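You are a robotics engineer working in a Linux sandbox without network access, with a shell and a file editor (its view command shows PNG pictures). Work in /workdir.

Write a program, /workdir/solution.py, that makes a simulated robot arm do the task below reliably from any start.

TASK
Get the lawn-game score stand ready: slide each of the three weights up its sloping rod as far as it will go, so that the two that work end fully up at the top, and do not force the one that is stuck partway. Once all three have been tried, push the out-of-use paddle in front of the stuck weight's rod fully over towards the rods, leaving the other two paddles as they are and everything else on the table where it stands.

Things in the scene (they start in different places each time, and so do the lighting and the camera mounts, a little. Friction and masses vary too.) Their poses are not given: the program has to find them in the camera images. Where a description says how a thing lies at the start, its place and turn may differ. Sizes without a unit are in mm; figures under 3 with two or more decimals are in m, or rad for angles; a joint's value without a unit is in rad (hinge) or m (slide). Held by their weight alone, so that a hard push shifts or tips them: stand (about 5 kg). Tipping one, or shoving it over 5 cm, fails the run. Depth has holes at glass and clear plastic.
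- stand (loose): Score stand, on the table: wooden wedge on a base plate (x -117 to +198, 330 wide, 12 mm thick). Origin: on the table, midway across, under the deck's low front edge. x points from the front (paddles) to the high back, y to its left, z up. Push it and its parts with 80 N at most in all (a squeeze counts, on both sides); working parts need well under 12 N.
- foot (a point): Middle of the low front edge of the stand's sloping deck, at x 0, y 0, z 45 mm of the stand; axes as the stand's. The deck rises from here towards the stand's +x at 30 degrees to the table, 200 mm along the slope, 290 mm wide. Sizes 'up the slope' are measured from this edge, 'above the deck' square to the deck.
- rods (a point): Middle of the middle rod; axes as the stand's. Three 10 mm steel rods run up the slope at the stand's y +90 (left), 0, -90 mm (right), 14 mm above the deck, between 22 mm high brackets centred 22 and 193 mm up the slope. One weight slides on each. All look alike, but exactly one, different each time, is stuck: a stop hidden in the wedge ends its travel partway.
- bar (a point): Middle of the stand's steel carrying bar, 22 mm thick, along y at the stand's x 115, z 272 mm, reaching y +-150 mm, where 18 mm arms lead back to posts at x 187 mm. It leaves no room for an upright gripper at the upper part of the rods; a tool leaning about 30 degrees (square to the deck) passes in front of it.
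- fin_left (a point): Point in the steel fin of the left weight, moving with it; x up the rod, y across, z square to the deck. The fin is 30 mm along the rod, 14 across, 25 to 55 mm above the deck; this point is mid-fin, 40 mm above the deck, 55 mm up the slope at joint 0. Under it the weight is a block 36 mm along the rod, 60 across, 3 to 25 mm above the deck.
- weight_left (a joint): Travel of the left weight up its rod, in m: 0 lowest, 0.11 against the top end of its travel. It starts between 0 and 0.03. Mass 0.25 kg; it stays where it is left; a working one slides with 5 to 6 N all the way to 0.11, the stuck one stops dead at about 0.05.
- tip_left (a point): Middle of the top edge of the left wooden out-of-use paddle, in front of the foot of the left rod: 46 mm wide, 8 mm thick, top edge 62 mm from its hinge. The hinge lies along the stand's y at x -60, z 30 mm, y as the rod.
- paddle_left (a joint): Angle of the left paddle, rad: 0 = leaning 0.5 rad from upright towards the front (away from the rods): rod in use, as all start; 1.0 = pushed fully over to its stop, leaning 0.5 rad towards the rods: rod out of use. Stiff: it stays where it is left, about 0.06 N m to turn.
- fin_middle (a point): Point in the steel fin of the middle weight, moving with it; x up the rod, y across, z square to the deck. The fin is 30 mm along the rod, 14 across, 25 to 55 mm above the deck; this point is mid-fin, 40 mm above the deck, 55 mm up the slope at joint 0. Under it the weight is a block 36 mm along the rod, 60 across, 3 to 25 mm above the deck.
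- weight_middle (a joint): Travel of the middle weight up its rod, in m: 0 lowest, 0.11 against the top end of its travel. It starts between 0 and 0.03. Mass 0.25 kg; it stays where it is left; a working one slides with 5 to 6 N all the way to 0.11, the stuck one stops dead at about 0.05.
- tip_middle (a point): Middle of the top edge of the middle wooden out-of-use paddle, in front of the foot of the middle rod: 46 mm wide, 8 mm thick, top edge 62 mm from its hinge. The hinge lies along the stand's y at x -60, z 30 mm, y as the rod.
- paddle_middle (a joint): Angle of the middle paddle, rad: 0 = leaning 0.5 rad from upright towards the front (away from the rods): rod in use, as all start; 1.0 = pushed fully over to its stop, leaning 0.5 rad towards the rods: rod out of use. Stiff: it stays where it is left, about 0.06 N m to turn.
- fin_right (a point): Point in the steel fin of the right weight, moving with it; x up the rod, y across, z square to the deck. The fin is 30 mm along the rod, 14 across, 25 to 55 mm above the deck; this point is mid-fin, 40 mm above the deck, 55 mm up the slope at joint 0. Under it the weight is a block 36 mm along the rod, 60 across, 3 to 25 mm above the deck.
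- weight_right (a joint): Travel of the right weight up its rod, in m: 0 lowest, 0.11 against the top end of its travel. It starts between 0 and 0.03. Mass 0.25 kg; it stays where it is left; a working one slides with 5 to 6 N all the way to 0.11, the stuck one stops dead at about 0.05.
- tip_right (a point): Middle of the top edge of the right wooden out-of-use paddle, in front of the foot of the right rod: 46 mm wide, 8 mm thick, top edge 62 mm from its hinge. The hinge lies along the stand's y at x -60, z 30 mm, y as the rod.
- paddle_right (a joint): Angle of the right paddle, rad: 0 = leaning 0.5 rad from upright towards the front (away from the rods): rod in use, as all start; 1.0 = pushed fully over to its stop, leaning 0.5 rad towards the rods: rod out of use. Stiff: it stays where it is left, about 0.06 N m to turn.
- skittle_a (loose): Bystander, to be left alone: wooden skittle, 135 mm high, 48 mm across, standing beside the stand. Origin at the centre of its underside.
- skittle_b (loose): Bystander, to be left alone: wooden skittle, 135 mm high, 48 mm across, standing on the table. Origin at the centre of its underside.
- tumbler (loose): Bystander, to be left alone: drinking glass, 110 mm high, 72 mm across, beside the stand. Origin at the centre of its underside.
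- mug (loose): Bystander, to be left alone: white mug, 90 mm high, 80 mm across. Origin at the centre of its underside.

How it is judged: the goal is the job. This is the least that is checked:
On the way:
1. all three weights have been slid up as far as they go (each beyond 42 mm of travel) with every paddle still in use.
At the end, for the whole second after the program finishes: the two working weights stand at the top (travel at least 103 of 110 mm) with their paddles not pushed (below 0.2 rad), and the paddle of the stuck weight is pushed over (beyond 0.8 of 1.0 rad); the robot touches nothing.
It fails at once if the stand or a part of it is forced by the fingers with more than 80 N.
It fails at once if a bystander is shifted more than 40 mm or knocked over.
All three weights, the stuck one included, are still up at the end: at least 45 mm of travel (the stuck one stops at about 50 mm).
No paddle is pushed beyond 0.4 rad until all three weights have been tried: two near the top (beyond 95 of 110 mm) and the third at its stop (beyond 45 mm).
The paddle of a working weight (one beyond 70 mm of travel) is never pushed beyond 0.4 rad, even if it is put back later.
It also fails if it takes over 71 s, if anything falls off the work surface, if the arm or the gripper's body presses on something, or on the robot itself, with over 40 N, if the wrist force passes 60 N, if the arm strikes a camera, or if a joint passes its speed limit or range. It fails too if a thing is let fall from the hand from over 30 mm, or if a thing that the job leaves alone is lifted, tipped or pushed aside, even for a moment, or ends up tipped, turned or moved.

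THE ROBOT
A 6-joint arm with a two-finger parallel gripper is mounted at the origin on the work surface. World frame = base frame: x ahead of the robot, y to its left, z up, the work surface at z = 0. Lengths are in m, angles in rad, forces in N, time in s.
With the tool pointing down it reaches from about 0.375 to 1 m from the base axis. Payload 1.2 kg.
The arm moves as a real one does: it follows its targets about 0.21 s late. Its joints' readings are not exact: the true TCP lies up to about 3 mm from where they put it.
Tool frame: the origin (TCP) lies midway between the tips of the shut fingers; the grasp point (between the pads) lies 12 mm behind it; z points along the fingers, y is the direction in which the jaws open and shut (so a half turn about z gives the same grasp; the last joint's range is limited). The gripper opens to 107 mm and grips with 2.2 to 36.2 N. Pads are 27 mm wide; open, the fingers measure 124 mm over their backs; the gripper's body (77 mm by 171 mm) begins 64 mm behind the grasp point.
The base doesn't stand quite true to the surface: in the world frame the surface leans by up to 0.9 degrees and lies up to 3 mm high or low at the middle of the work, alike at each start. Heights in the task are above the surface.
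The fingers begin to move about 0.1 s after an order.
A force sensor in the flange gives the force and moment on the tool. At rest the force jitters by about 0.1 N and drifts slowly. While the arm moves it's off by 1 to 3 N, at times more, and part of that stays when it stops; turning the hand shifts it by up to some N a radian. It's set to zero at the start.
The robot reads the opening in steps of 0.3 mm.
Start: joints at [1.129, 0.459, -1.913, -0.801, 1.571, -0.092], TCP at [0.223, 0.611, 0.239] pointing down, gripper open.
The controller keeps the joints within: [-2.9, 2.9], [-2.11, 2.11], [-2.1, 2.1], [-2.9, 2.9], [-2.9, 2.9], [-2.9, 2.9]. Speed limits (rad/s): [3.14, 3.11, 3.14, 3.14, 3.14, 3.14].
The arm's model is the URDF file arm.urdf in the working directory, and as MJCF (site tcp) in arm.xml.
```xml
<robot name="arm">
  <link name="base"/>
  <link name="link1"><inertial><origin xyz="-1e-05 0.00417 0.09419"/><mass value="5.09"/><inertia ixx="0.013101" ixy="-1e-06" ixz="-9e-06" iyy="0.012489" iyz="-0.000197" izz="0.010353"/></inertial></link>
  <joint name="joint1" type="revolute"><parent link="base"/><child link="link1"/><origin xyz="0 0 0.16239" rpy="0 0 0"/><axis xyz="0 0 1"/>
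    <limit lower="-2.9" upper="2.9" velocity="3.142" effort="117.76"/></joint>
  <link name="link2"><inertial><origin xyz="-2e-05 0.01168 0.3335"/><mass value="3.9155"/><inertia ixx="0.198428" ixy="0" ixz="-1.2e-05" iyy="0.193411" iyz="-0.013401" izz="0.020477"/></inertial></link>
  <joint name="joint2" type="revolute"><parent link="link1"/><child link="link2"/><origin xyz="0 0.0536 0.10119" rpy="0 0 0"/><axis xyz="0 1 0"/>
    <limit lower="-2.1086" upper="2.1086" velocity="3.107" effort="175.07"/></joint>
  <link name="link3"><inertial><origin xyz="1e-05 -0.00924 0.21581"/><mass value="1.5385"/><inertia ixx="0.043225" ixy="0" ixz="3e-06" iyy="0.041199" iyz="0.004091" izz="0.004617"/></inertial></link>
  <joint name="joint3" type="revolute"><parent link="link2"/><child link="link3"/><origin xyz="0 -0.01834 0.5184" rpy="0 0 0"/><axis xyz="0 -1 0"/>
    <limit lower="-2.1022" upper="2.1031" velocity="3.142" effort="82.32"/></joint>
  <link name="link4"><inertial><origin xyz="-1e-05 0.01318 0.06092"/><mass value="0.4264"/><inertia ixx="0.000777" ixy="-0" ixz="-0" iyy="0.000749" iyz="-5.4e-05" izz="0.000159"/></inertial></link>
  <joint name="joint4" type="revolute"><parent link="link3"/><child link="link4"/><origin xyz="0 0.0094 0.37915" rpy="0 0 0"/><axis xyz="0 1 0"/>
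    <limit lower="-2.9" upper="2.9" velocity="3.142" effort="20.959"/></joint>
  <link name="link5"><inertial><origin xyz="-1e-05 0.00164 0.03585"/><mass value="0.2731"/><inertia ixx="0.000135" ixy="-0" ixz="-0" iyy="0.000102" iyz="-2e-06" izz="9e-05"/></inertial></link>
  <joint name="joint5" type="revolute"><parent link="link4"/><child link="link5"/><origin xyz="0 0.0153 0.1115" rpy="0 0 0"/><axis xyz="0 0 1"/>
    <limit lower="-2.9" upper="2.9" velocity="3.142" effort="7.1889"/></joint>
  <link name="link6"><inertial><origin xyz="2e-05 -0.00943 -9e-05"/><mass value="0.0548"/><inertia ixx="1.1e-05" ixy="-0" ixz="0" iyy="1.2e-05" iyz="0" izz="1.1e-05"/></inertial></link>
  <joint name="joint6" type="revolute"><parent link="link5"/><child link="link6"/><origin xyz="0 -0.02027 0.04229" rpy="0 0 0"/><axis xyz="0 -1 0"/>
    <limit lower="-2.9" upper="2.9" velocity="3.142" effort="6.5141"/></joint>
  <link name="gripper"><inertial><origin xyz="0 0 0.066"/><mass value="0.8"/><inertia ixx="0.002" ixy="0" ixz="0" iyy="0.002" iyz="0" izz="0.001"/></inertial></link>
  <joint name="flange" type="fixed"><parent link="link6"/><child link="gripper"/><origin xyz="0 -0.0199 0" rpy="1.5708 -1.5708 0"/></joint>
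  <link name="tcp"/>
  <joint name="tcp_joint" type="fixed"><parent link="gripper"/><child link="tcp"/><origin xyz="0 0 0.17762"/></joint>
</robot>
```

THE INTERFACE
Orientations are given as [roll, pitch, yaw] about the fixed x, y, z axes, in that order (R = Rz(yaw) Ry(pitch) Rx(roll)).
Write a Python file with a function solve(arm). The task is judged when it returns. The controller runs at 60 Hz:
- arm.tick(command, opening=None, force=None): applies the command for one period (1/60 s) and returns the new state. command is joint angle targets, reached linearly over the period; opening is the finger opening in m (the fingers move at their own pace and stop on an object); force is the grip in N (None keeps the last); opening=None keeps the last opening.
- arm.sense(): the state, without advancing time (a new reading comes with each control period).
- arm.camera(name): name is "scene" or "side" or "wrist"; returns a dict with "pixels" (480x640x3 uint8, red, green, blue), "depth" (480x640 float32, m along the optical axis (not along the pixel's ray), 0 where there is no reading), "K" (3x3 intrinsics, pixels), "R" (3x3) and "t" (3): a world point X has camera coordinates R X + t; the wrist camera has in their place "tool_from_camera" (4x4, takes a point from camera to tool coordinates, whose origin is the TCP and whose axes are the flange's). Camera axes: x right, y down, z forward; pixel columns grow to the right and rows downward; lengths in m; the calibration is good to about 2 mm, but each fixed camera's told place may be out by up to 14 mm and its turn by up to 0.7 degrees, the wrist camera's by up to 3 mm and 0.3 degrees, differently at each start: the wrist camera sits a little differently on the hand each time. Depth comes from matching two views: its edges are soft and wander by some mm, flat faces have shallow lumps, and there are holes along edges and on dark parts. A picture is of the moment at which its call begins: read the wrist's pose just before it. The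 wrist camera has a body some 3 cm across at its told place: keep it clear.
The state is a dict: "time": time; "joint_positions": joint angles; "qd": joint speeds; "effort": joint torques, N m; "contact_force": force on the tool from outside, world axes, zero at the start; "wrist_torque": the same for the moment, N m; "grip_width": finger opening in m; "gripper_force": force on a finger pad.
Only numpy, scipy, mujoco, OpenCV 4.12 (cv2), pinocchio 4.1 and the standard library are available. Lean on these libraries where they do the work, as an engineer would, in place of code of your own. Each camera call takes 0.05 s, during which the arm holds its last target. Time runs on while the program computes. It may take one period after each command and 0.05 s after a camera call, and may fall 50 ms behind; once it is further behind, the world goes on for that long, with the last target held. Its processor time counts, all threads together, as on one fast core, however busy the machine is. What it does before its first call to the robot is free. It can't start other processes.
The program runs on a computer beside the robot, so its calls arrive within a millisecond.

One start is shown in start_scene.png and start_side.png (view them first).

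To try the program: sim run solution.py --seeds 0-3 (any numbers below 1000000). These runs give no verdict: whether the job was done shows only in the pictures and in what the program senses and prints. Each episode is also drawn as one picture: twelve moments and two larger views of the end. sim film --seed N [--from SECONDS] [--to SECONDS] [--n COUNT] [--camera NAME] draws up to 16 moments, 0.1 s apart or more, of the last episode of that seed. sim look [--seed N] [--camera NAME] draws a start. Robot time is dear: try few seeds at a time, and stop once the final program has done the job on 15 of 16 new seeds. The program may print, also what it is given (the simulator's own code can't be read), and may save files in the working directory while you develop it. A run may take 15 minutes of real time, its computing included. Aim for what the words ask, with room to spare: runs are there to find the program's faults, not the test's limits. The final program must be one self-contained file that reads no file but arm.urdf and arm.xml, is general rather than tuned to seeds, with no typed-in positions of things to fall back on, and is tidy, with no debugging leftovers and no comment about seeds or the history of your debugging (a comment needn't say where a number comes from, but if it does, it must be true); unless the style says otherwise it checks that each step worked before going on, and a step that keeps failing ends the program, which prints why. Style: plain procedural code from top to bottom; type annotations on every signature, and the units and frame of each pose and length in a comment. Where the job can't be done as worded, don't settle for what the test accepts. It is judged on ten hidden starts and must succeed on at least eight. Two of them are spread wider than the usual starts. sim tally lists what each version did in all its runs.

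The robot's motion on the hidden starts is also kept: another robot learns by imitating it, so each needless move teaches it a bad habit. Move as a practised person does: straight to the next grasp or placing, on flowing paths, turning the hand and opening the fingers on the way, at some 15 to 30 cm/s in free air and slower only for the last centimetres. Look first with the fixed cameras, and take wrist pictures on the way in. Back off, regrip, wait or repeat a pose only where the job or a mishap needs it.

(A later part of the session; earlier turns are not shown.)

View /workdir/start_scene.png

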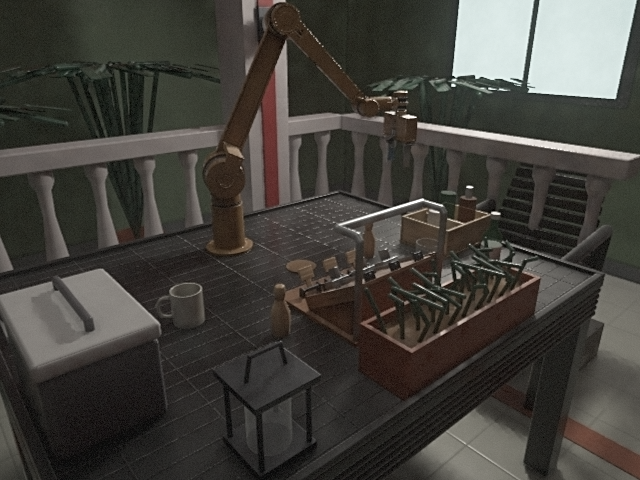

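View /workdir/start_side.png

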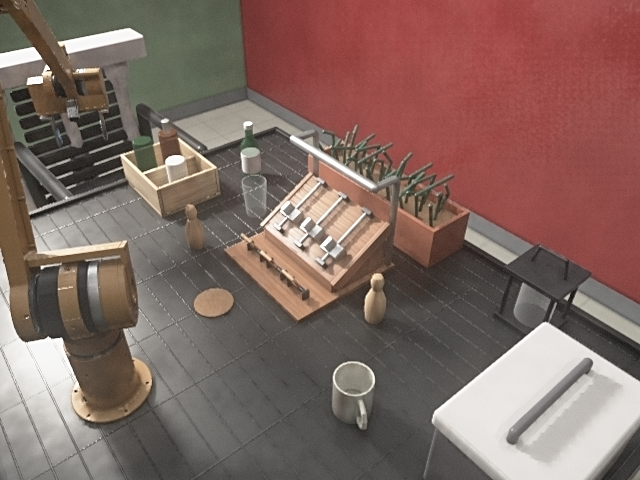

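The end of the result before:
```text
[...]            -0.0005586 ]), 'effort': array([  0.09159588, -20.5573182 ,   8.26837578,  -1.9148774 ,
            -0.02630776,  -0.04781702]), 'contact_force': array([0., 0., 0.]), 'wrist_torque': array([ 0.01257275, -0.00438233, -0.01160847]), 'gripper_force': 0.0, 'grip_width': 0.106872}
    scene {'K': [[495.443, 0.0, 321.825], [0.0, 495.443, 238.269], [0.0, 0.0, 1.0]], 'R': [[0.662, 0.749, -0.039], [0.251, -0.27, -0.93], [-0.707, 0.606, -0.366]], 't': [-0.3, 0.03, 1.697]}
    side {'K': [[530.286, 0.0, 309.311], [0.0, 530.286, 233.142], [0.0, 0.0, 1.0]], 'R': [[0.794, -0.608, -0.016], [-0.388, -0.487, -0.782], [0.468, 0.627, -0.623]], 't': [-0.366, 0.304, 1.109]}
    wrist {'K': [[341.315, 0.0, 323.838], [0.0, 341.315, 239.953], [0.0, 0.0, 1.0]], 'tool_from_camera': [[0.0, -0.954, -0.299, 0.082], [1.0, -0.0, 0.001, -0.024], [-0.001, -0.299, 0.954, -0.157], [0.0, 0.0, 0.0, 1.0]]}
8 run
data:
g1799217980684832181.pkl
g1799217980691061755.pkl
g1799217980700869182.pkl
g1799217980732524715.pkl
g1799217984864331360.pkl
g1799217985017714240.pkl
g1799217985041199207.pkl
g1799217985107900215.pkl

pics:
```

```bash
cd /workdir; ls -R . | head -40; cat > v.py <<'E'
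import pickle,glob,cv2,numpy as np
fs=sorted(glob.glob('data/g*.pkl'))
D=[pickle.load(open(f,'rb')) for f in fs]
ims=[d['side']['pixels'][...,::-1] for d in D]
cv2.imwrite('a.png',np.vstack([np.hstack(ims[i:i+3]) for i in (0,3)]+[np.hstack([ims[6],ims[7],D[0]['wrist']['pixels'][...,::-1]])]))
def col(d,lo,hi):
    c=cv2.applyColorMap(np.clip((d-lo)/(hi-lo)*255,0,255).astype(np.uint8),cv2.COLORMAP_TURBO);c[d==0]=0;return c
d=D[0]
a=cv2.resize(d['side']['pixels'][100:340,180:500,::-1],None,fx=3,fy=3,interpolation=cv2.INTER_CUBIC)
b=cv2.resize(col(d['side']['depth'],1.0,1.6)[100:340,180:500],None,fx=3,fy=3,interpolation=cv2.INTER_NEAREST)
cv2.imwrite('b.png',np.vstack([np.hstack([a,b]),np.hstack([col(d['scene']['depth'],.8,2),col(d['side']['depth'],.7,2),col(d['wrist']['depth'],.05,.6)])]))
E
python3 v.py
```

View /workdir/a.png

View /workdir/b.png

```text
.:
arm.urdf
arm.xml
data
grab.py
pics
start_scene.png
start_side.png

./data:
g1799217980684832181.pkl
g1799217980691061755.pkl
g1799217980700869182.pkl
g1799217980732524715.pkl
g1799217984864331360.pkl
g1799217985017714240.pkl
g1799217985041199207.pkl
g1799217985107900215.pkl

./pics:
```

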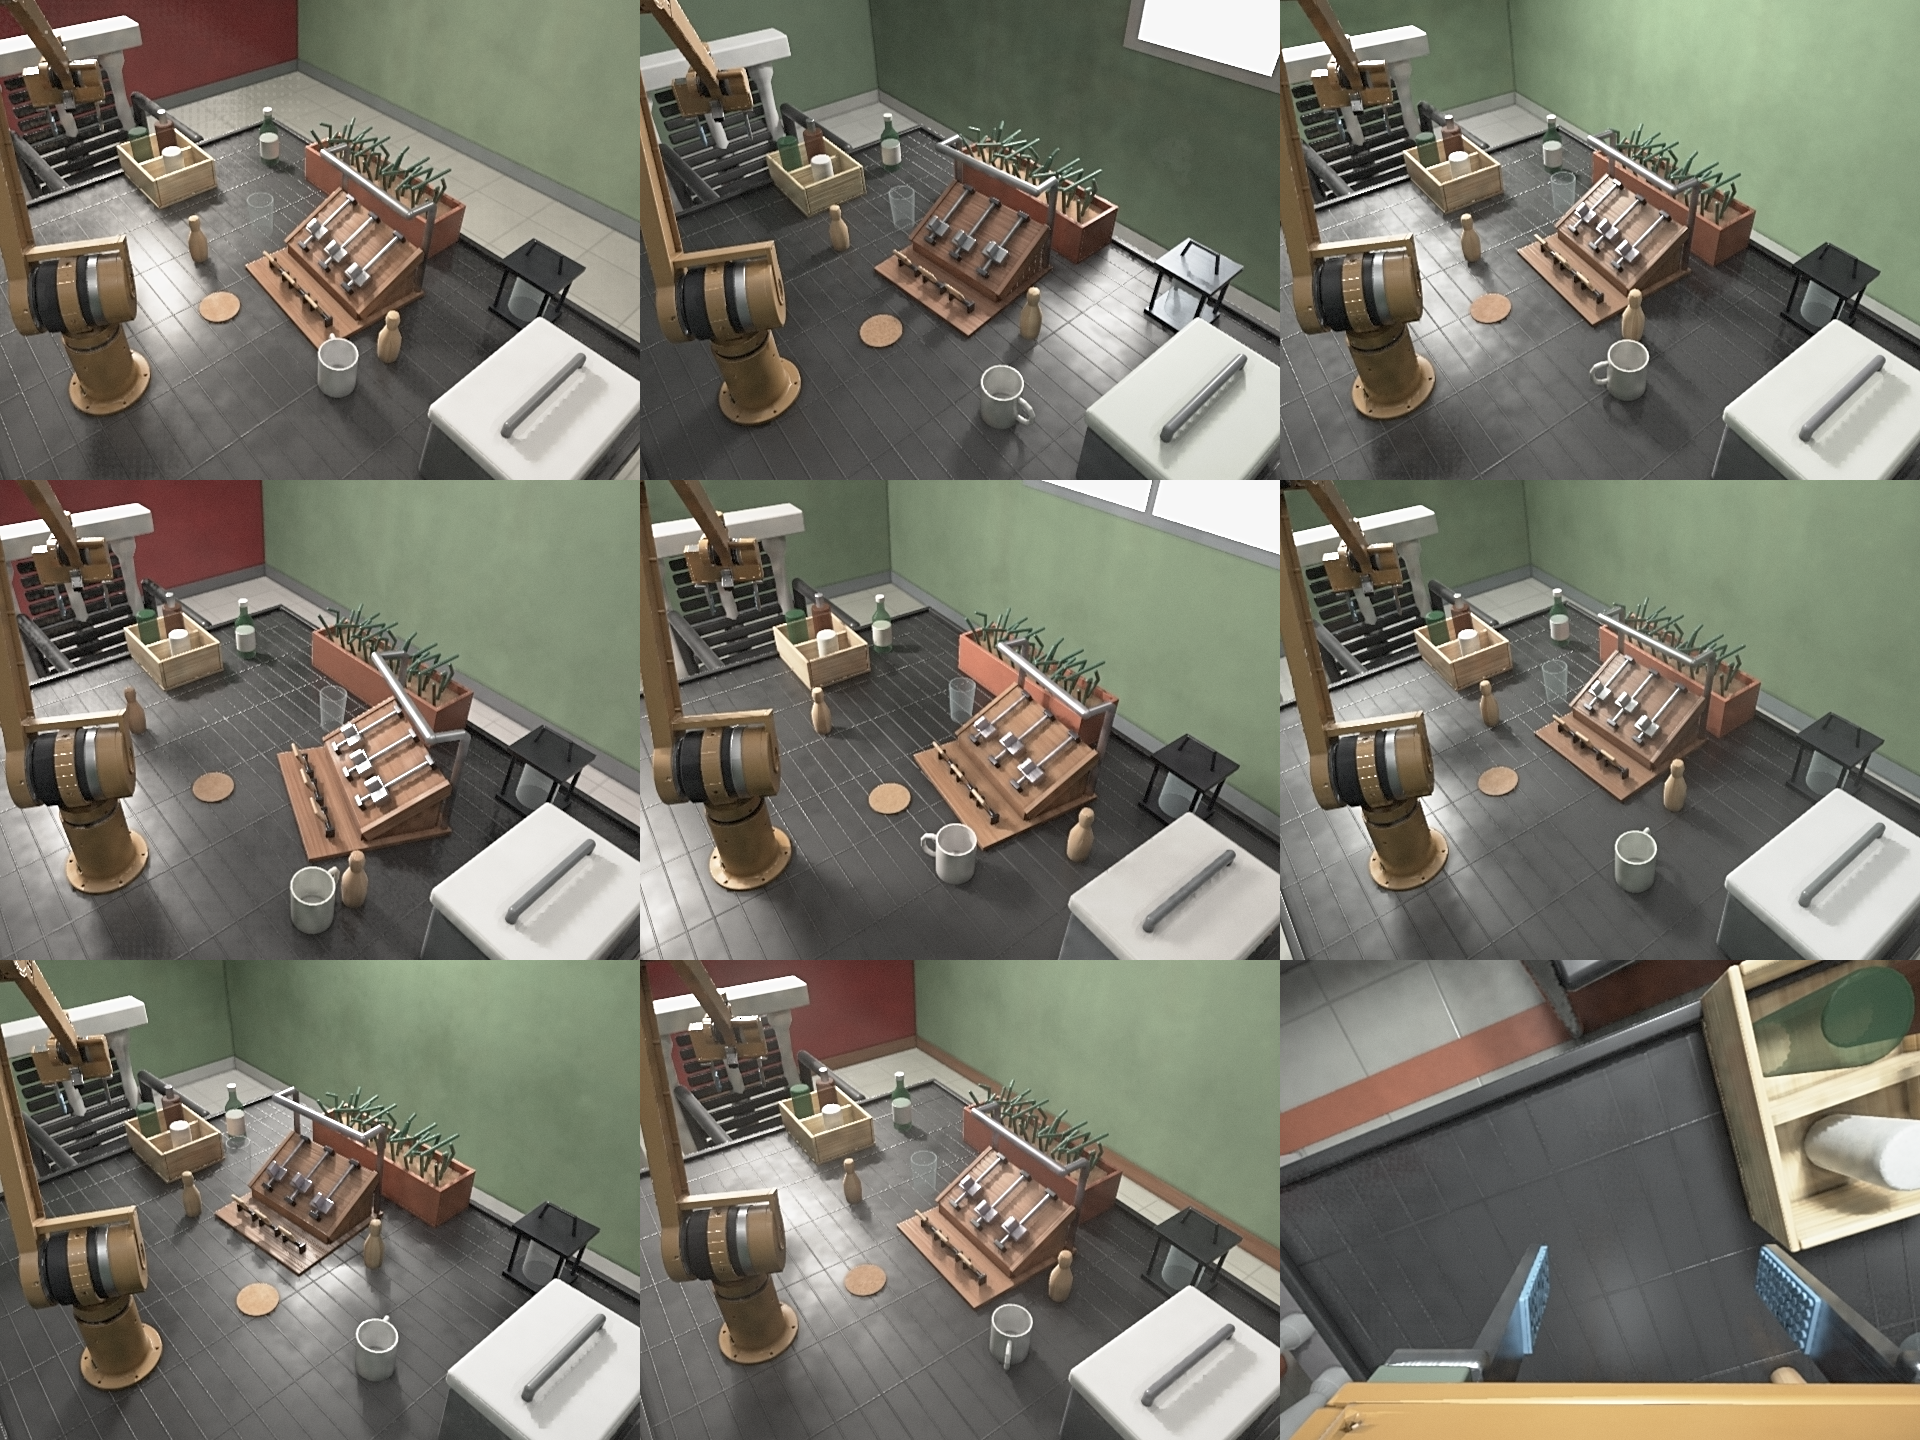

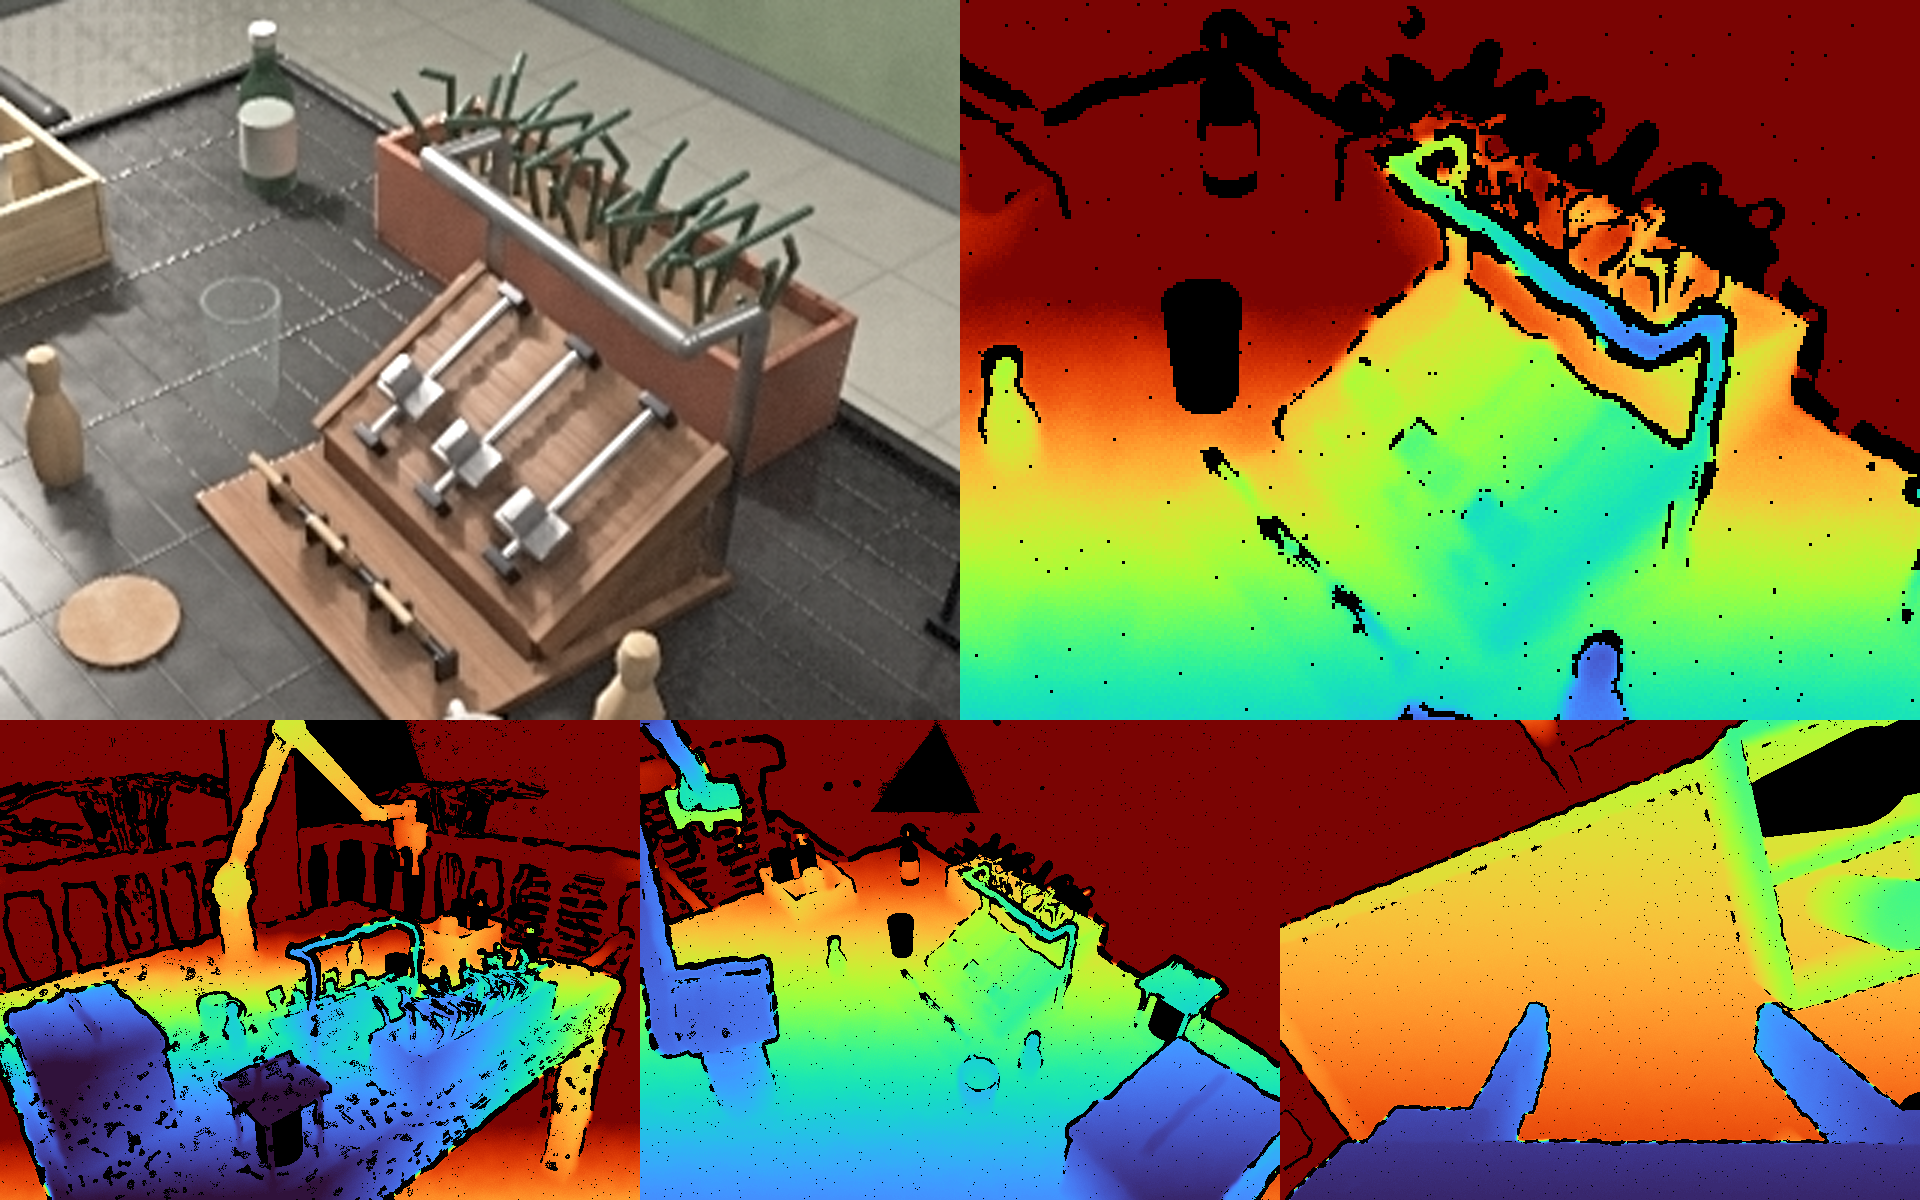

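```bash
cd /workdir; cat > v2.py <<'E'
import pickle,glob,cv2,numpy as np,mujoco
np.set_printoptions(precision=3,suppress=True)
fs=sorted(glob.glob('data/g*.pkl'))
D=[pickle.load(open(f,'rb')) for f in fs]
m=mujoco.MjModel.from_xml_path('arm.xml');dd=mujoco.MjData(m)
dd.qpos[:]=D[0]['s']['joint_positions'];mujoco.mj_kinematics(m,dd);print(dd.site_xpos,dd.site_xmat.reshape(3,3))
def cloud(c):
    v,u=np.nonzero(c['depth']>0);z=c['depth'][v,u];K=c['K']
    P=np.c_[(u-K[0,2])/K[0,0]*z,(v-K[1,2])/K[1,1]*z,z]
    return (P-c['t'])@c['R'],c['pixels'][v,u]
out=[]
for d in D:
    im=np.zeros((640,480,3),np.uint8)
    P,C=map(np.vstack,zip(cloud(d['side']),cloud(d['scene'])))
    k=(P[:,2]>-.03)&(P[:,2]<.33);P=P[k];C=C[k];o=np.argsort(P[:,2]);P=P[o];C=C[o]
    u=((P[:,0]-.2)*500).astype(int);v=((.64-P[:,1])*500).astype(int);k=(u>=0)&(u<480)&(v>=0)&(v<640)
    im[v[k],u[k]]=C[k,::-1]
    for x in range(0,480,50): im[:,x]=im[:,x]//2+60
    for y in range(20,640,50): im[y]=im[y]//2+60
    im[320]=255
    out.append(im)
cv2.imwrite('a.png',np.vstack([np.hstack(out[:4]),np.hstack(out[4:])]))
for n in('side','scene'): print(n,-D[0][n]['R'].T@D[0][n]['t'])
E
python3 v2.py
```

View /workdir/a.png

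```text
[[0.223 0.61  0.238]] [[ 0.343  0.939 -0.001]
 [ 0.939 -0.343 -0.001]
 [-0.002 -0.    -1.   ]]
side [-0.092 -0.747  0.935]
scene [ 1.415 -0.771  0.659]
```

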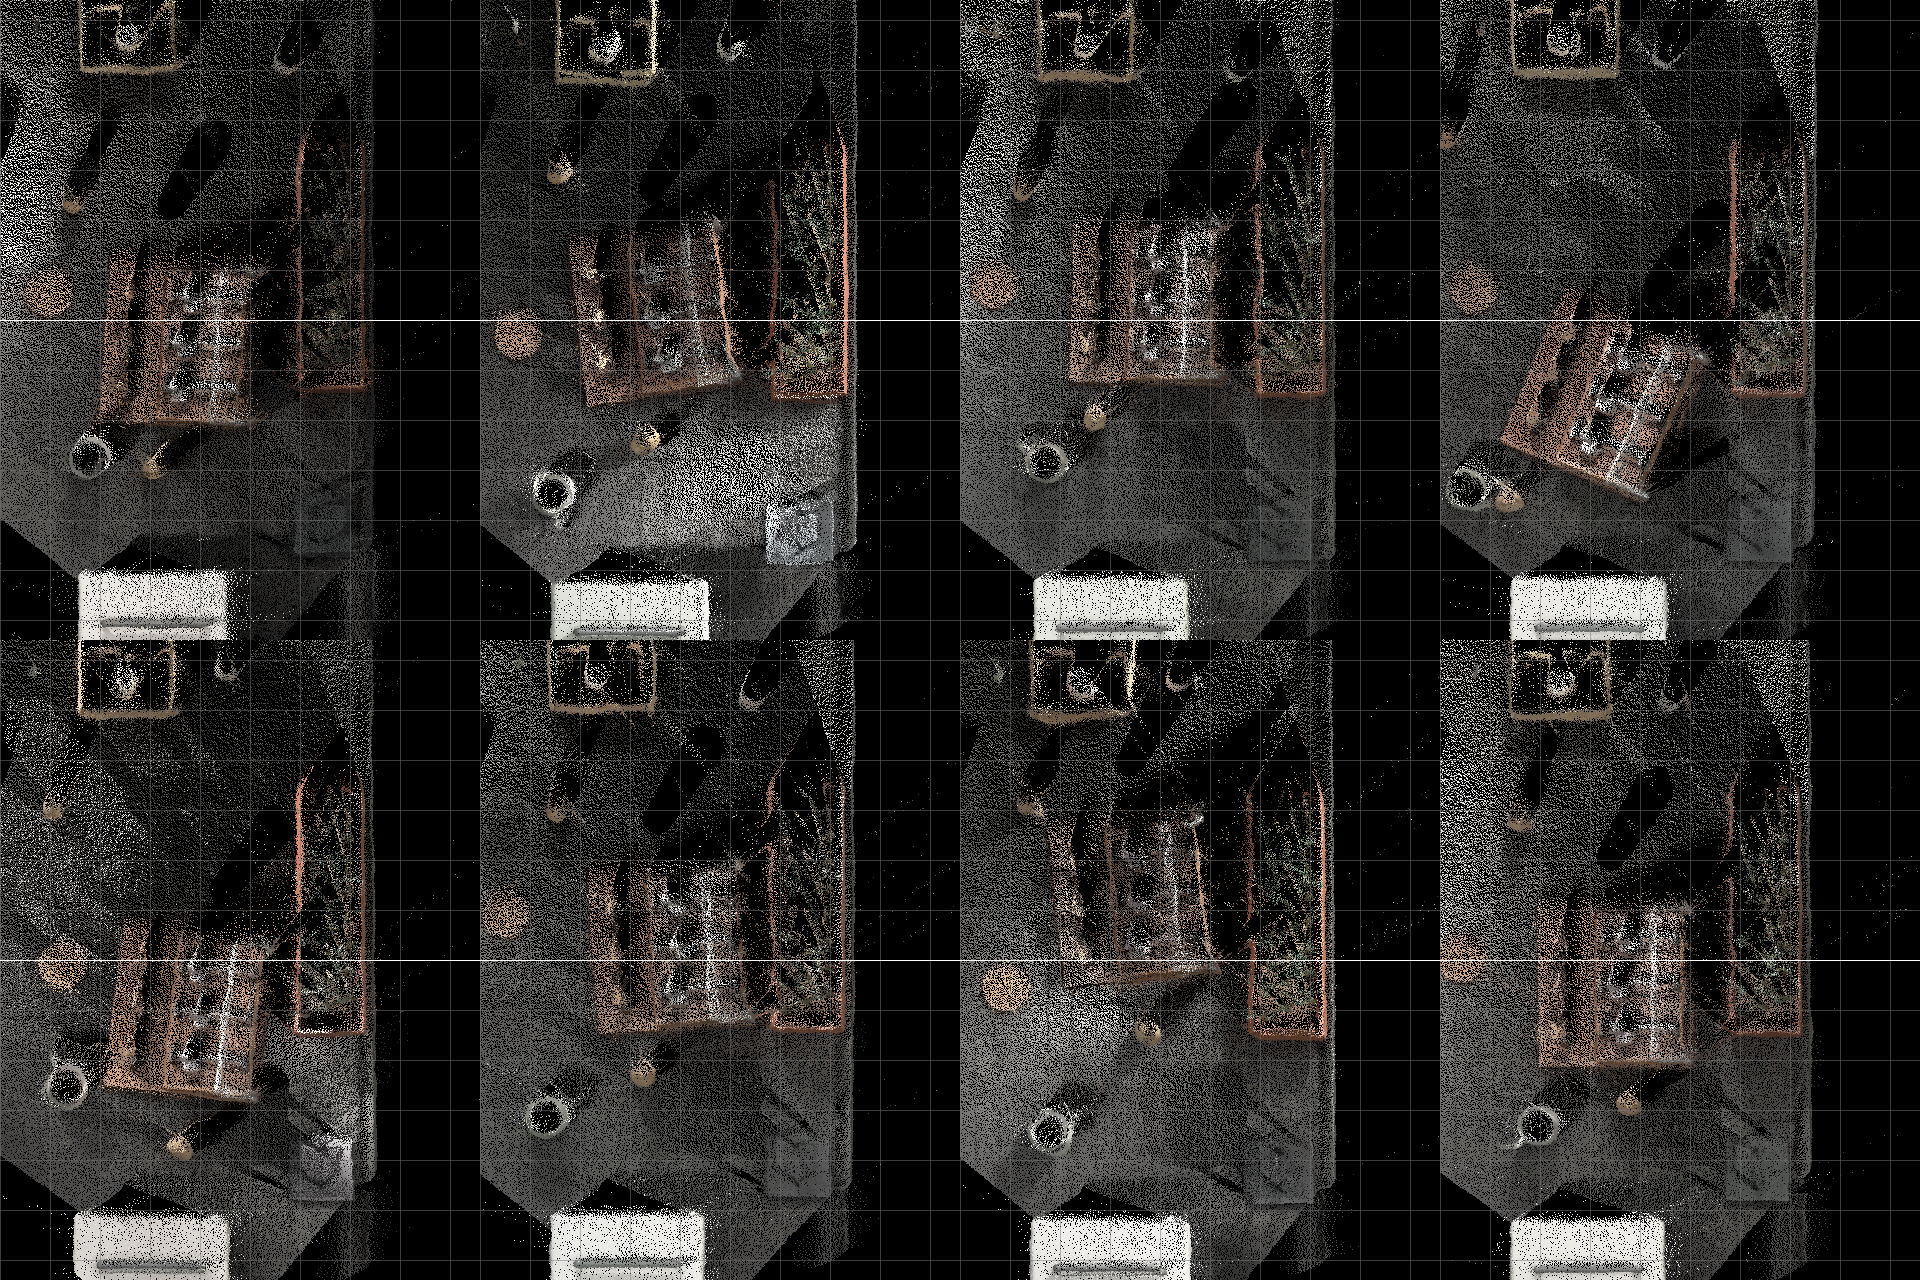

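```bash
cd /workdir; cat > lib.py <<'E'
import cv2, mujoco, numpy as np
from scipy.spatial import cKDTree
from scipy.spatial.transform import Rotation
SLOPE=np.radians(30)
def pose(rotvec,p):
    T=np.eye(4);T[:3,:3]=Rotation.from_rotvec(rotvec).as_matrix();T[:3,3]=p;return T
def apply(T,P): return P@T[:3,:3].T+T[:3,3]
DECK=pose([0,-SLOPE,0],[0,0,.045])
LANES=(.09,0,-.09)
def grid(c):
    z=c['depth'].astype(float);K=c['K'];v,u=np.indices(z.shape)
    P=np.dstack([(u-K[0,2])/K[0,0]*z,(v-K[1,2])/K[1,1]*z,z]);P[z==0]=np.nan;return P
def box(lo,hi,step=.003):
    P=[];N=[]
    for a in range(3):
        for sg,val in((-1,lo[a]),(1,hi[a])):
            if a==2 and sg<0: continue
            ax=[np.linspace(lo[i],hi[i],int((hi[i]-lo[i])/step)+2) if i!=a else [val] for i in range(3)]
            p=np.stack(np.meshgrid(*ax),-1).reshape(-1,3);P.append(p);N.append(np.tile(np.eye(3)[a]*sg,(len(p),1)))
    return np.hstack([np.vstack(P),np.vstack(N)])
def coarse(c):
    W=(grid(c)[::2,::2]-c['t'])@c['R']
    n=np.cross(np.roll(W,-2,0)-np.roll(W,2,0),np.roll(W,-2,1)-np.roll(W,2,1));n/=np.linalg.norm(n,axis=2,keepdims=True)
    tab=W[(n[...,2]>.97)&(abs(W[...,2])<.05)]
    A=np.c_[tab[:,:2],np.ones(len(tab))];k=np.ones(len(tab),bool)
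    for tol in(.015,.008,.004,.004):
        co=np.linalg.lstsq(A[k],tab[k,2],rcond=None)[0];k=abs(A@co-tab[:,2])<tol
    H=W[...,2]-W[...,:2]@co[:2]-co[2]
    m=(abs(np.arccos(n[...,2])-SLOPE)<.2)&(H>.04)&(H<.16)
    mm=cv2.morphologyEx(m.astype(np.uint8),cv2.MORPH_CLOSE,np.ones((3,3)))
    _,lab,st,_=cv2.connectedComponentsWithStats(mm)
    k=(lab==1+st[1:,4].argmax())&m
    P=np.c_[W[k][:,:2],H[k]]
    A=np.c_[P[:,:2],np.ones(len(P))];kk=np.ones(len(P),bool)
    for tol in(.015,.008,.005,.004,.004):
        cd=np.linalg.lstsq(A[kk],P[kk,2],rcond=None)[0];kk=abs(A@cd-P[:,2])<tol
    yaw=np.arctan2(cd[1],cd[0]);T=pose([0,0,yaw],[0,0,0]);L=P[kk]@T[:3,:3]
    x=np.median(L[:,0]-(L[:,2]-.045)/np.tan(SLOPE));lo,hi=np.percentile(L[:,1],[1,99])
    T[:3,3]=T[:3,:3]@[x,(lo+hi)/2,0];T[2,3]=T[:2,3]@co[:2]+co[2]
    print(np.sort(st[1:,4])[-3:],kk.sum(),'slope',np.degrees(np.arctan(np.hypot(*cd[:2]))).round(1),'w',round(hi-lo,3),T[:3,3].round(3),np.degrees(yaw).round(1),co.round(3))
    return T,m
M=mujoco.MjModel.from_xml_path('arm.xml');DD=mujoco.MjData(M)
def fk(q):
    DD.qpos[:]=q;mujoco.mj_kinematics(M,DD);T=np.eye(4);T[:3,:3]=DD.site_xmat[0].reshape(3,3);T[:3,3]=DD.site_xpos[0];return T
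def ik(T,q,n=30):
    q=np.array(q,float);J=np.zeros((6,6))
    for _ in range(n):
        F=fk(q);e=np.r_[T[:3,3]-F[:3,3],cv2.Rodrigues(T[:3,:3]@F[:3,:3].T)[0].ravel()]
        if abs(e).max()<1e-5:break
        mujoco.mj_comPos(M,DD);mujoco.mj_jacSite(M,DD,J[:3],J[3:],0)
        dq=np.linalg.solve(J.T@J+1e-6*np.eye(6),J.T@e);q+=dq/max(1,abs(dq).max()/.3)
    return q
def tool(S,p,lean):
    return S@pose([0,np.pi-lean,0],p)
E
cat > v3.py <<'E'
from lib import *
import pickle,glob,time
np.set_printoptions(precision=3,suppress=True)
D=[pickle.load(open(f,'rb')) for f in sorted(glob.glob('data/g*.pkl'))]
ims=[]
for d in D:
    t=time.time();S,m=coarse(d['side']);ims.append(m*255)
    q=np.array([0,.6,-1.7,2,-1.57,0])
    for p,l in((apply(DECK,np.array([0,.09,.15])),30),(apply(DECK,np.array([0.01,.09,.04])),30),(apply(DECK,np.array([0.137,-.09,.04])),30),([-.115,0,.072],10),([-.055,0,.072],20)):
        q=ik(tool(S,p,np.radians(l)),q);print('   ',q)
cv2.imwrite('a.png',np.vstack([np.hstack(ims[:4]),np.hstack(ims[4:])]).astype(np.uint8))
q0=D[0]['s']['joint_positions'];q1=ik(tool(S,apply(DECK,np.array([0,.09,.15])),SLOPE),q)
for a in np.linspace(0,1,11):
    T=fk(q0+a*(q1-q0));print(T[:3,3],T[:3,2],T[:3,0],DD.xpos[4])
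E
python3 v3.py
```

View /workdir/a.png

```text
[  53   62 1416] 562 slope 29.5 w 0.294 [ 0.521 -0.046  0.004] -4.1 [ 0.008 -0.009 -0.001]
    [-0.01   0.454 -1.969  1.766 -1.54   0.054]
    [-0.02   0.68  -1.862  1.648 -1.544  0.046]
    [-0.377  0.746 -1.475  1.988 -1.722 -0.266]
    [-0.258  0.721 -1.941  1.878 -1.603 -0.183]
    [-0.247  0.71  -1.888  1.77  -1.63  -0.165]
[  84  122 1243] 513 slope 29.0 w 0.29 [ 0.51  -0.    -0.009] 7.3 [-0.006 -0.017 -0.006]
    [ 0.018  0.44  -2.051  1.701 -1.625 -0.094]
    [ 0.036  0.674 -1.939  1.577 -1.616 -0.079]
    [-0.292  0.761 -1.493  1.973 -1.776 -0.368]
    [-0.223  0.736 -1.978  1.834 -1.63  -0.345]
    [-0.201  0.724 -1.926  1.731 -1.681 -0.31 ]
[  29  109 1262] 483 slope 28.0 w 0.29 [ 0.537  0.03  -0.009] -2.3 [ 0.002 -0.026 -0.01 ]
    [ 0.183  0.519 -1.898  1.782 -1.46   0.193]
    [ 0.15   0.735 -1.785  1.677 -1.476  0.165]
    [-0.228  0.765 -1.471  1.96  -1.664 -0.163]
    [-0.063  0.759 -1.899  1.88  -1.575 -0.023]
    [-0.062  0.747 -1.847  1.769 -1.578 -0.021]
[  64   88 1457] 636 slope 27.9 w 0.294 [ 0.492 -0.142 -0.012] -23.1 [-0.01  -0.009 -0.008]
    [-0.131  0.497 -1.957  1.751 -1.436  0.237]
    [-0.172  0.716 -1.85   1.634 -1.456  0.201]
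    [-0.578  0.726 -1.567  1.903 -1.658 -0.152]
    [-0.395  0.741 -1.973  1.824 -1.569  0.008]
    [-0.396  0.726 -1.923  1.715 -1.568  0.007]
[  49   55 1433] 518 slope 30.1 w 0.295 [ 0.541 -0.104  0.008] -6.5 [ 0.009 -0.015  0.002]
    [-0.147  0.474 -1.913  1.802 -1.587 -0.029]
    [-0.142  0.696 -1.8    1.692 -1.585 -0.024]
    [-0.463  0.795 -1.358  2.062 -1.743 -0.305]
    [-0.371  0.742 -1.859  1.942 -1.615 -0.253]
    [-0.357  0.734 -1.804  1.834 -1.653 -0.229]
[  75   97 1425] 346 slope 25.7 w 0.29 [ 0.542  0.019 -0.002] 3.4 [-0.    -0.014 -0.002]
    [ 0.108  0.488 -1.928  1.774 -1.547  0.042]
    [ 0.1    0.71  -1.813  1.666 -1.55   0.035]
    [-0.242  0.783 -1.414  2.011 -1.72  -0.263]
    [-0.128  0.751 -1.888  1.902 -1.603 -0.184]
    [-0.117  0.74  -1.835  1.793 -1.631 -0.166]
[166 169 973] 302 slope 27.4 w 0.286 [0.5   0.109 0.006] 5.9 [ 0.002 -0.008  0.006]
    [ 0.359  0.466 -1.944  1.793 -1.443  0.224]
    [ 0.32   0.684 -1.846  1.669 -1.463  0.189]
    [-0.083  0.705 -1.55   1.941 -1.663 -0.161]
    [ 0.095  0.706 -1.969  1.863 -1.572 -0.007]
    [ 0.095  0.694 -1.917  1.753 -1.573 -0.006]
[  49   57 1368] 575 slope 29.9 w 0.294 [ 0.511 -0.055 -0.008] 0.6 [-0.006 -0.009 -0.006]
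    [-0.083  0.446 -2.035  1.709 -1.617 -0.081]
    [-0.068  0.679 -1.923  1.588 -1.61  -0.068]
    [-0.397  0.765 -1.481  1.979 -1.77  -0.357]
    [-0.323  0.739 -1.965  1.844 -1.628 -0.328]
    [-0.303  0.726 -1.913  1.739 -1.676 -0.295]
[0.223 0.61  0.238] [-0.001 -0.001 -1.   ] [ 0.343  0.939 -0.002] [0.171 0.465 0.456]
[0.319 0.49  0.214] [ 0.133 -0.376 -0.917] [ 0.436  0.853 -0.287] [0.224 0.438 0.453]
[0.39  0.368 0.222] [ 0.206 -0.689 -0.695] [ 0.472  0.692 -0.546] [0.273 0.405 0.451]
[0.444 0.263 0.251] [ 0.271 -0.872 -0.407] [ 0.435  0.488 -0.757] [0.317 0.366 0.448]
[0.489 0.182 0.281] [ 0.372 -0.917 -0.145] [ 0.324  0.275 -0.905] [0.356 0.323 0.446]
[0.529 0.123 0.296] [ 0.519 -0.855  0.006] [ 0.151  0.084 -0.985] [0.389 0.276 0.443]
[0.558 0.079 0.287] [ 0.677 -0.736 -0.001] [-0.065 -0.059 -0.996] [0.416 0.225 0.441]
[0.566 0.046 0.255] [ 0.788 -0.595 -0.16 ] [-0.297 -0.139 -0.945] [0.437 0.172 0.439]
[0.546 0.025 0.213] [ 0.798 -0.436 -0.417] [-0.522 -0.154 -0.839] [0.451 0.118 0.436]
[0.499 0.02  0.177] [ 0.689 -0.243 -0.682] [-0.718 -0.106 -0.688] [0.458 0.062 0.434]
[0.435 0.034 0.167] [ 0.5    0.005 -0.866] [-0.866 -0.009 -0.5  ] [0.458 0.006 0.432]
```

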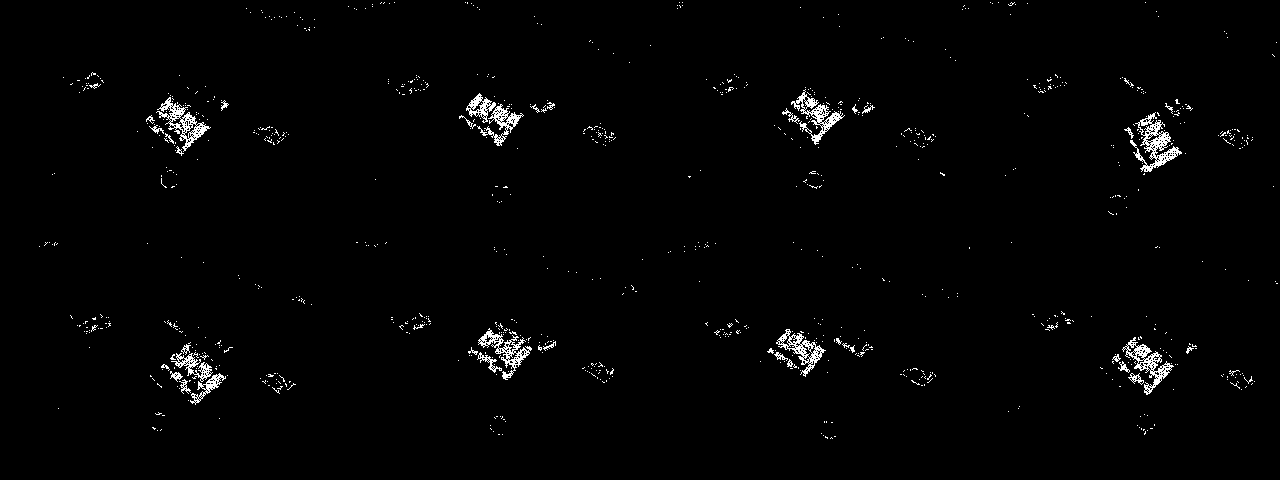

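```bash
cd /workdir; cat > v4.py <<'E'
from lib import *
np.set_printoptions(precision=3,suppress=True)
q0=np.array([1.129, 0.459, -1.913, -0.801, 1.571, -0.092])
def posik(p,q):
    q=q.copy();J=np.zeros((3,6))
    for _ in range(20):
        e=p-fk(q)[:3,3];mujoco.mj_comPos(M,DD);mujoco.mj_jacSite(M,DD,J,None,0);q[:3]+=np.linalg.solve(J[:,:3],e)
    return q
for xy,yaw in(((.51,0),.12),((.5,.13),.15),((.49,-.14),-.4)):
  S=pose([0,0,yaw],[*xy,0])
  L=tool(S,apply(DECK,np.array([.05,.09,.16])),np.radians(30))
  q1=ik(L,[0,.6,-1.7,2,-1.57,0]);p0=fk(q0)[:3,3];p1=L[:3,3];print(q1)
  q=q0.copy()
  for a in np.linspace(0,1,11):
    c1=p0+(p1-p0)/3+[0.03,0,.10];c2=p1+[0,0.04,.13]
    p=(1-a)**3*p0+3*a*(1-a)**2*c1+3*a*a*(1-a)*c2+a**3*p1
    q[3:]=(q0+a*(q1-q0))[3:];q=posik(p,q);T=fk(q)
    print(q,p,T[:3,2],apply(np.linalg.inv(S),DD.xpos[4]))
E
python3 v4.py
```

```text
[ 0.034  0.429 -1.902  1.859 -1.614 -0.075]
[ 1.129  0.459 -1.913 -0.801  1.571 -0.092] [0.222 0.611 0.238] [-0. -0. -1.] [-0.281  0.502  0.456]
[ 1.152  0.409 -1.868 -0.535  1.253 -0.09 ] [0.256 0.555 0.263] [ 0.22  -0.276 -0.936] [-0.291  0.508  0.493]
[ 1.161  0.397 -1.852 -0.269  0.934 -0.089] [0.29  0.493 0.282] [ 0.418 -0.53  -0.738] [-0.294  0.511  0.504]
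[ 1.146  0.402 -1.885 -0.003  0.616 -0.087] [0.323 0.427 0.296] [ 0.588 -0.681 -0.437] [-0.291  0.502  0.492]
[ 1.092  0.398 -1.973  0.263  0.297 -0.085] [0.355 0.361 0.304] [ 0.731 -0.667 -0.142] [-0.281  0.47   0.47 ]
[ 0.99   0.366 -2.079  0.529 -0.021 -0.083] [0.384 0.297 0.306] [ 0.847 -0.531  0.004] [-0.264  0.418  0.457]
[ 0.836  0.31  -2.153  0.795 -0.34  -0.082] [0.41  0.237 0.301] [ 0.922 -0.386 -0.039] [-0.237  0.355  0.462]
[ 0.643  0.258 -2.166  1.061 -0.658 -0.08 ] [0.432 0.183 0.289] [ 0.935 -0.288 -0.206] [-0.198  0.29   0.479]
[ 0.431  0.246 -2.119  1.327 -0.977 -0.078] [0.448 0.138 0.27 ] [ 0.875 -0.213 -0.434] [-0.147  0.224  0.496]
[ 0.223  0.298 -2.026  1.593 -1.295 -0.077] [0.459 0.105 0.243] [ 0.73  -0.113 -0.674] [-0.084  0.149  0.5  ]
[ 0.034  0.429 -1.902  1.859 -1.614 -0.075] [0.463 0.085 0.209] [ 0.496  0.06  -0.866] [-0.014  0.063  0.474]
[ 0.37   0.481 -1.811  1.907 -1.461  0.191]
[ 1.129  0.459 -1.913 -0.801  1.571 -0.092] [0.222 0.611 0.238] [-0. -0. -1.] [-0.276  0.381  0.456]
[ 1.158  0.426 -1.84  -0.53   1.268 -0.064] [0.255 0.569 0.263] [ 0.211 -0.263 -0.942] [-0.282  0.397  0.493]
[ 1.176  0.429 -1.79  -0.259  0.965 -0.035] [0.287 0.522 0.282] [ 0.406 -0.506 -0.761] [-0.284  0.412  0.506]
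[ 1.177  0.45  -1.786  0.011  0.661 -0.007] [0.318 0.474 0.296] [ 0.581 -0.658 -0.479] [-0.281  0.417  0.497]
[ 1.149  0.462 -1.838  0.282  0.358  0.021] [0.348 0.425 0.304] [ 0.733 -0.654 -0.186] [-0.274  0.402  0.475]
[ 1.087  0.447 -1.926  0.553  0.055  0.05 ] [0.376 0.377 0.306] [ 0.859 -0.512 -0.012] [-0.261  0.366  0.459]
[ 0.987  0.404 -2.002  0.824 -0.248  0.078] [0.401 0.332 0.301] [ 0.944 -0.33  -0.022] [-0.24   0.317  0.459]
[ 0.854  0.358 -2.031  1.095 -0.552  0.106] [0.421 0.292 0.289] [ 0.966 -0.188 -0.176] [-0.207  0.265  0.472]
[ 0.697  0.339 -2.004  1.365 -0.855  0.135] [0.437 0.257 0.27 ] [ 0.91  -0.094 -0.405] [-0.158  0.215  0.488]
[ 0.531  0.374 -1.926  1.636 -1.158  0.163] [0.447 0.231 0.243] [ 0.756 -0.021 -0.654] [-0.092  0.163  0.494]
[ 0.37   0.481 -1.811  1.907 -1.461  0.191] [0.45  0.214 0.209] [ 0.494  0.075 -0.866] [-0.011  0.104  0.473]
[-0.155  0.476 -1.823  1.904 -1.449  0.213]
[ 1.129  0.459 -1.913 -0.801  1.571 -0.092] [0.222 0.611 0.238] [-0. -0. -1.] [-0.53   0.433  0.456]
[ 1.132  0.393 -1.889 -0.531  1.269 -0.061] [0.259 0.541 0.263] [ 0.196 -0.282 -0.939] [-0.532  0.425  0.495]
[ 1.118  0.365 -1.888 -0.26   0.967 -0.031] [0.296 0.463 0.282] [ 0.363 -0.552 -0.751] [-0.525  0.419  0.509]
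[ 1.074  0.362 -1.928  0.01   0.665 -0.   ] [0.333 0.381 0.296] [ 0.496 -0.736 -0.46 ] [-0.505  0.409  0.499]
[ 0.988  0.362 -2.009  0.281  0.363  0.03 ] [0.369 0.298 0.304] [ 0.608 -0.776 -0.167] [-0.468  0.387  0.476]
[ 0.848  0.348 -2.098  0.551  0.061  0.061] [0.402 0.217 0.306] [ 0.709 -0.706 -0.009] [-0.415  0.35   0.46 ]
[ 0.658  0.316 -2.149  0.822 -0.241  0.091] [0.431 0.142 0.301] [ 0.781 -0.624 -0.034] [-0.349  0.307  0.461]
[ 0.44   0.29  -2.138  1.092 -0.543  0.122] [0.456 0.075 0.289] [ 0.799 -0.57  -0.191] [-0.275  0.263  0.474]
[ 0.22   0.297 -2.069  1.363 -0.845  0.152] [0.475 0.02  0.27 ] [ 0.753 -0.512 -0.414] [-0.192  0.217  0.489]
[ 0.018  0.356 -1.958  1.633 -1.147  0.183] [ 0.487 -0.021  0.243] [ 0.639 -0.399 -0.657] [-0.104  0.166  0.493]
[-0.155  0.476 -1.823  1.904 -1.449  0.213] [ 0.491 -0.043  0.209] [ 0.461 -0.195 -0.866] [-0.012  0.108  0.472]
```

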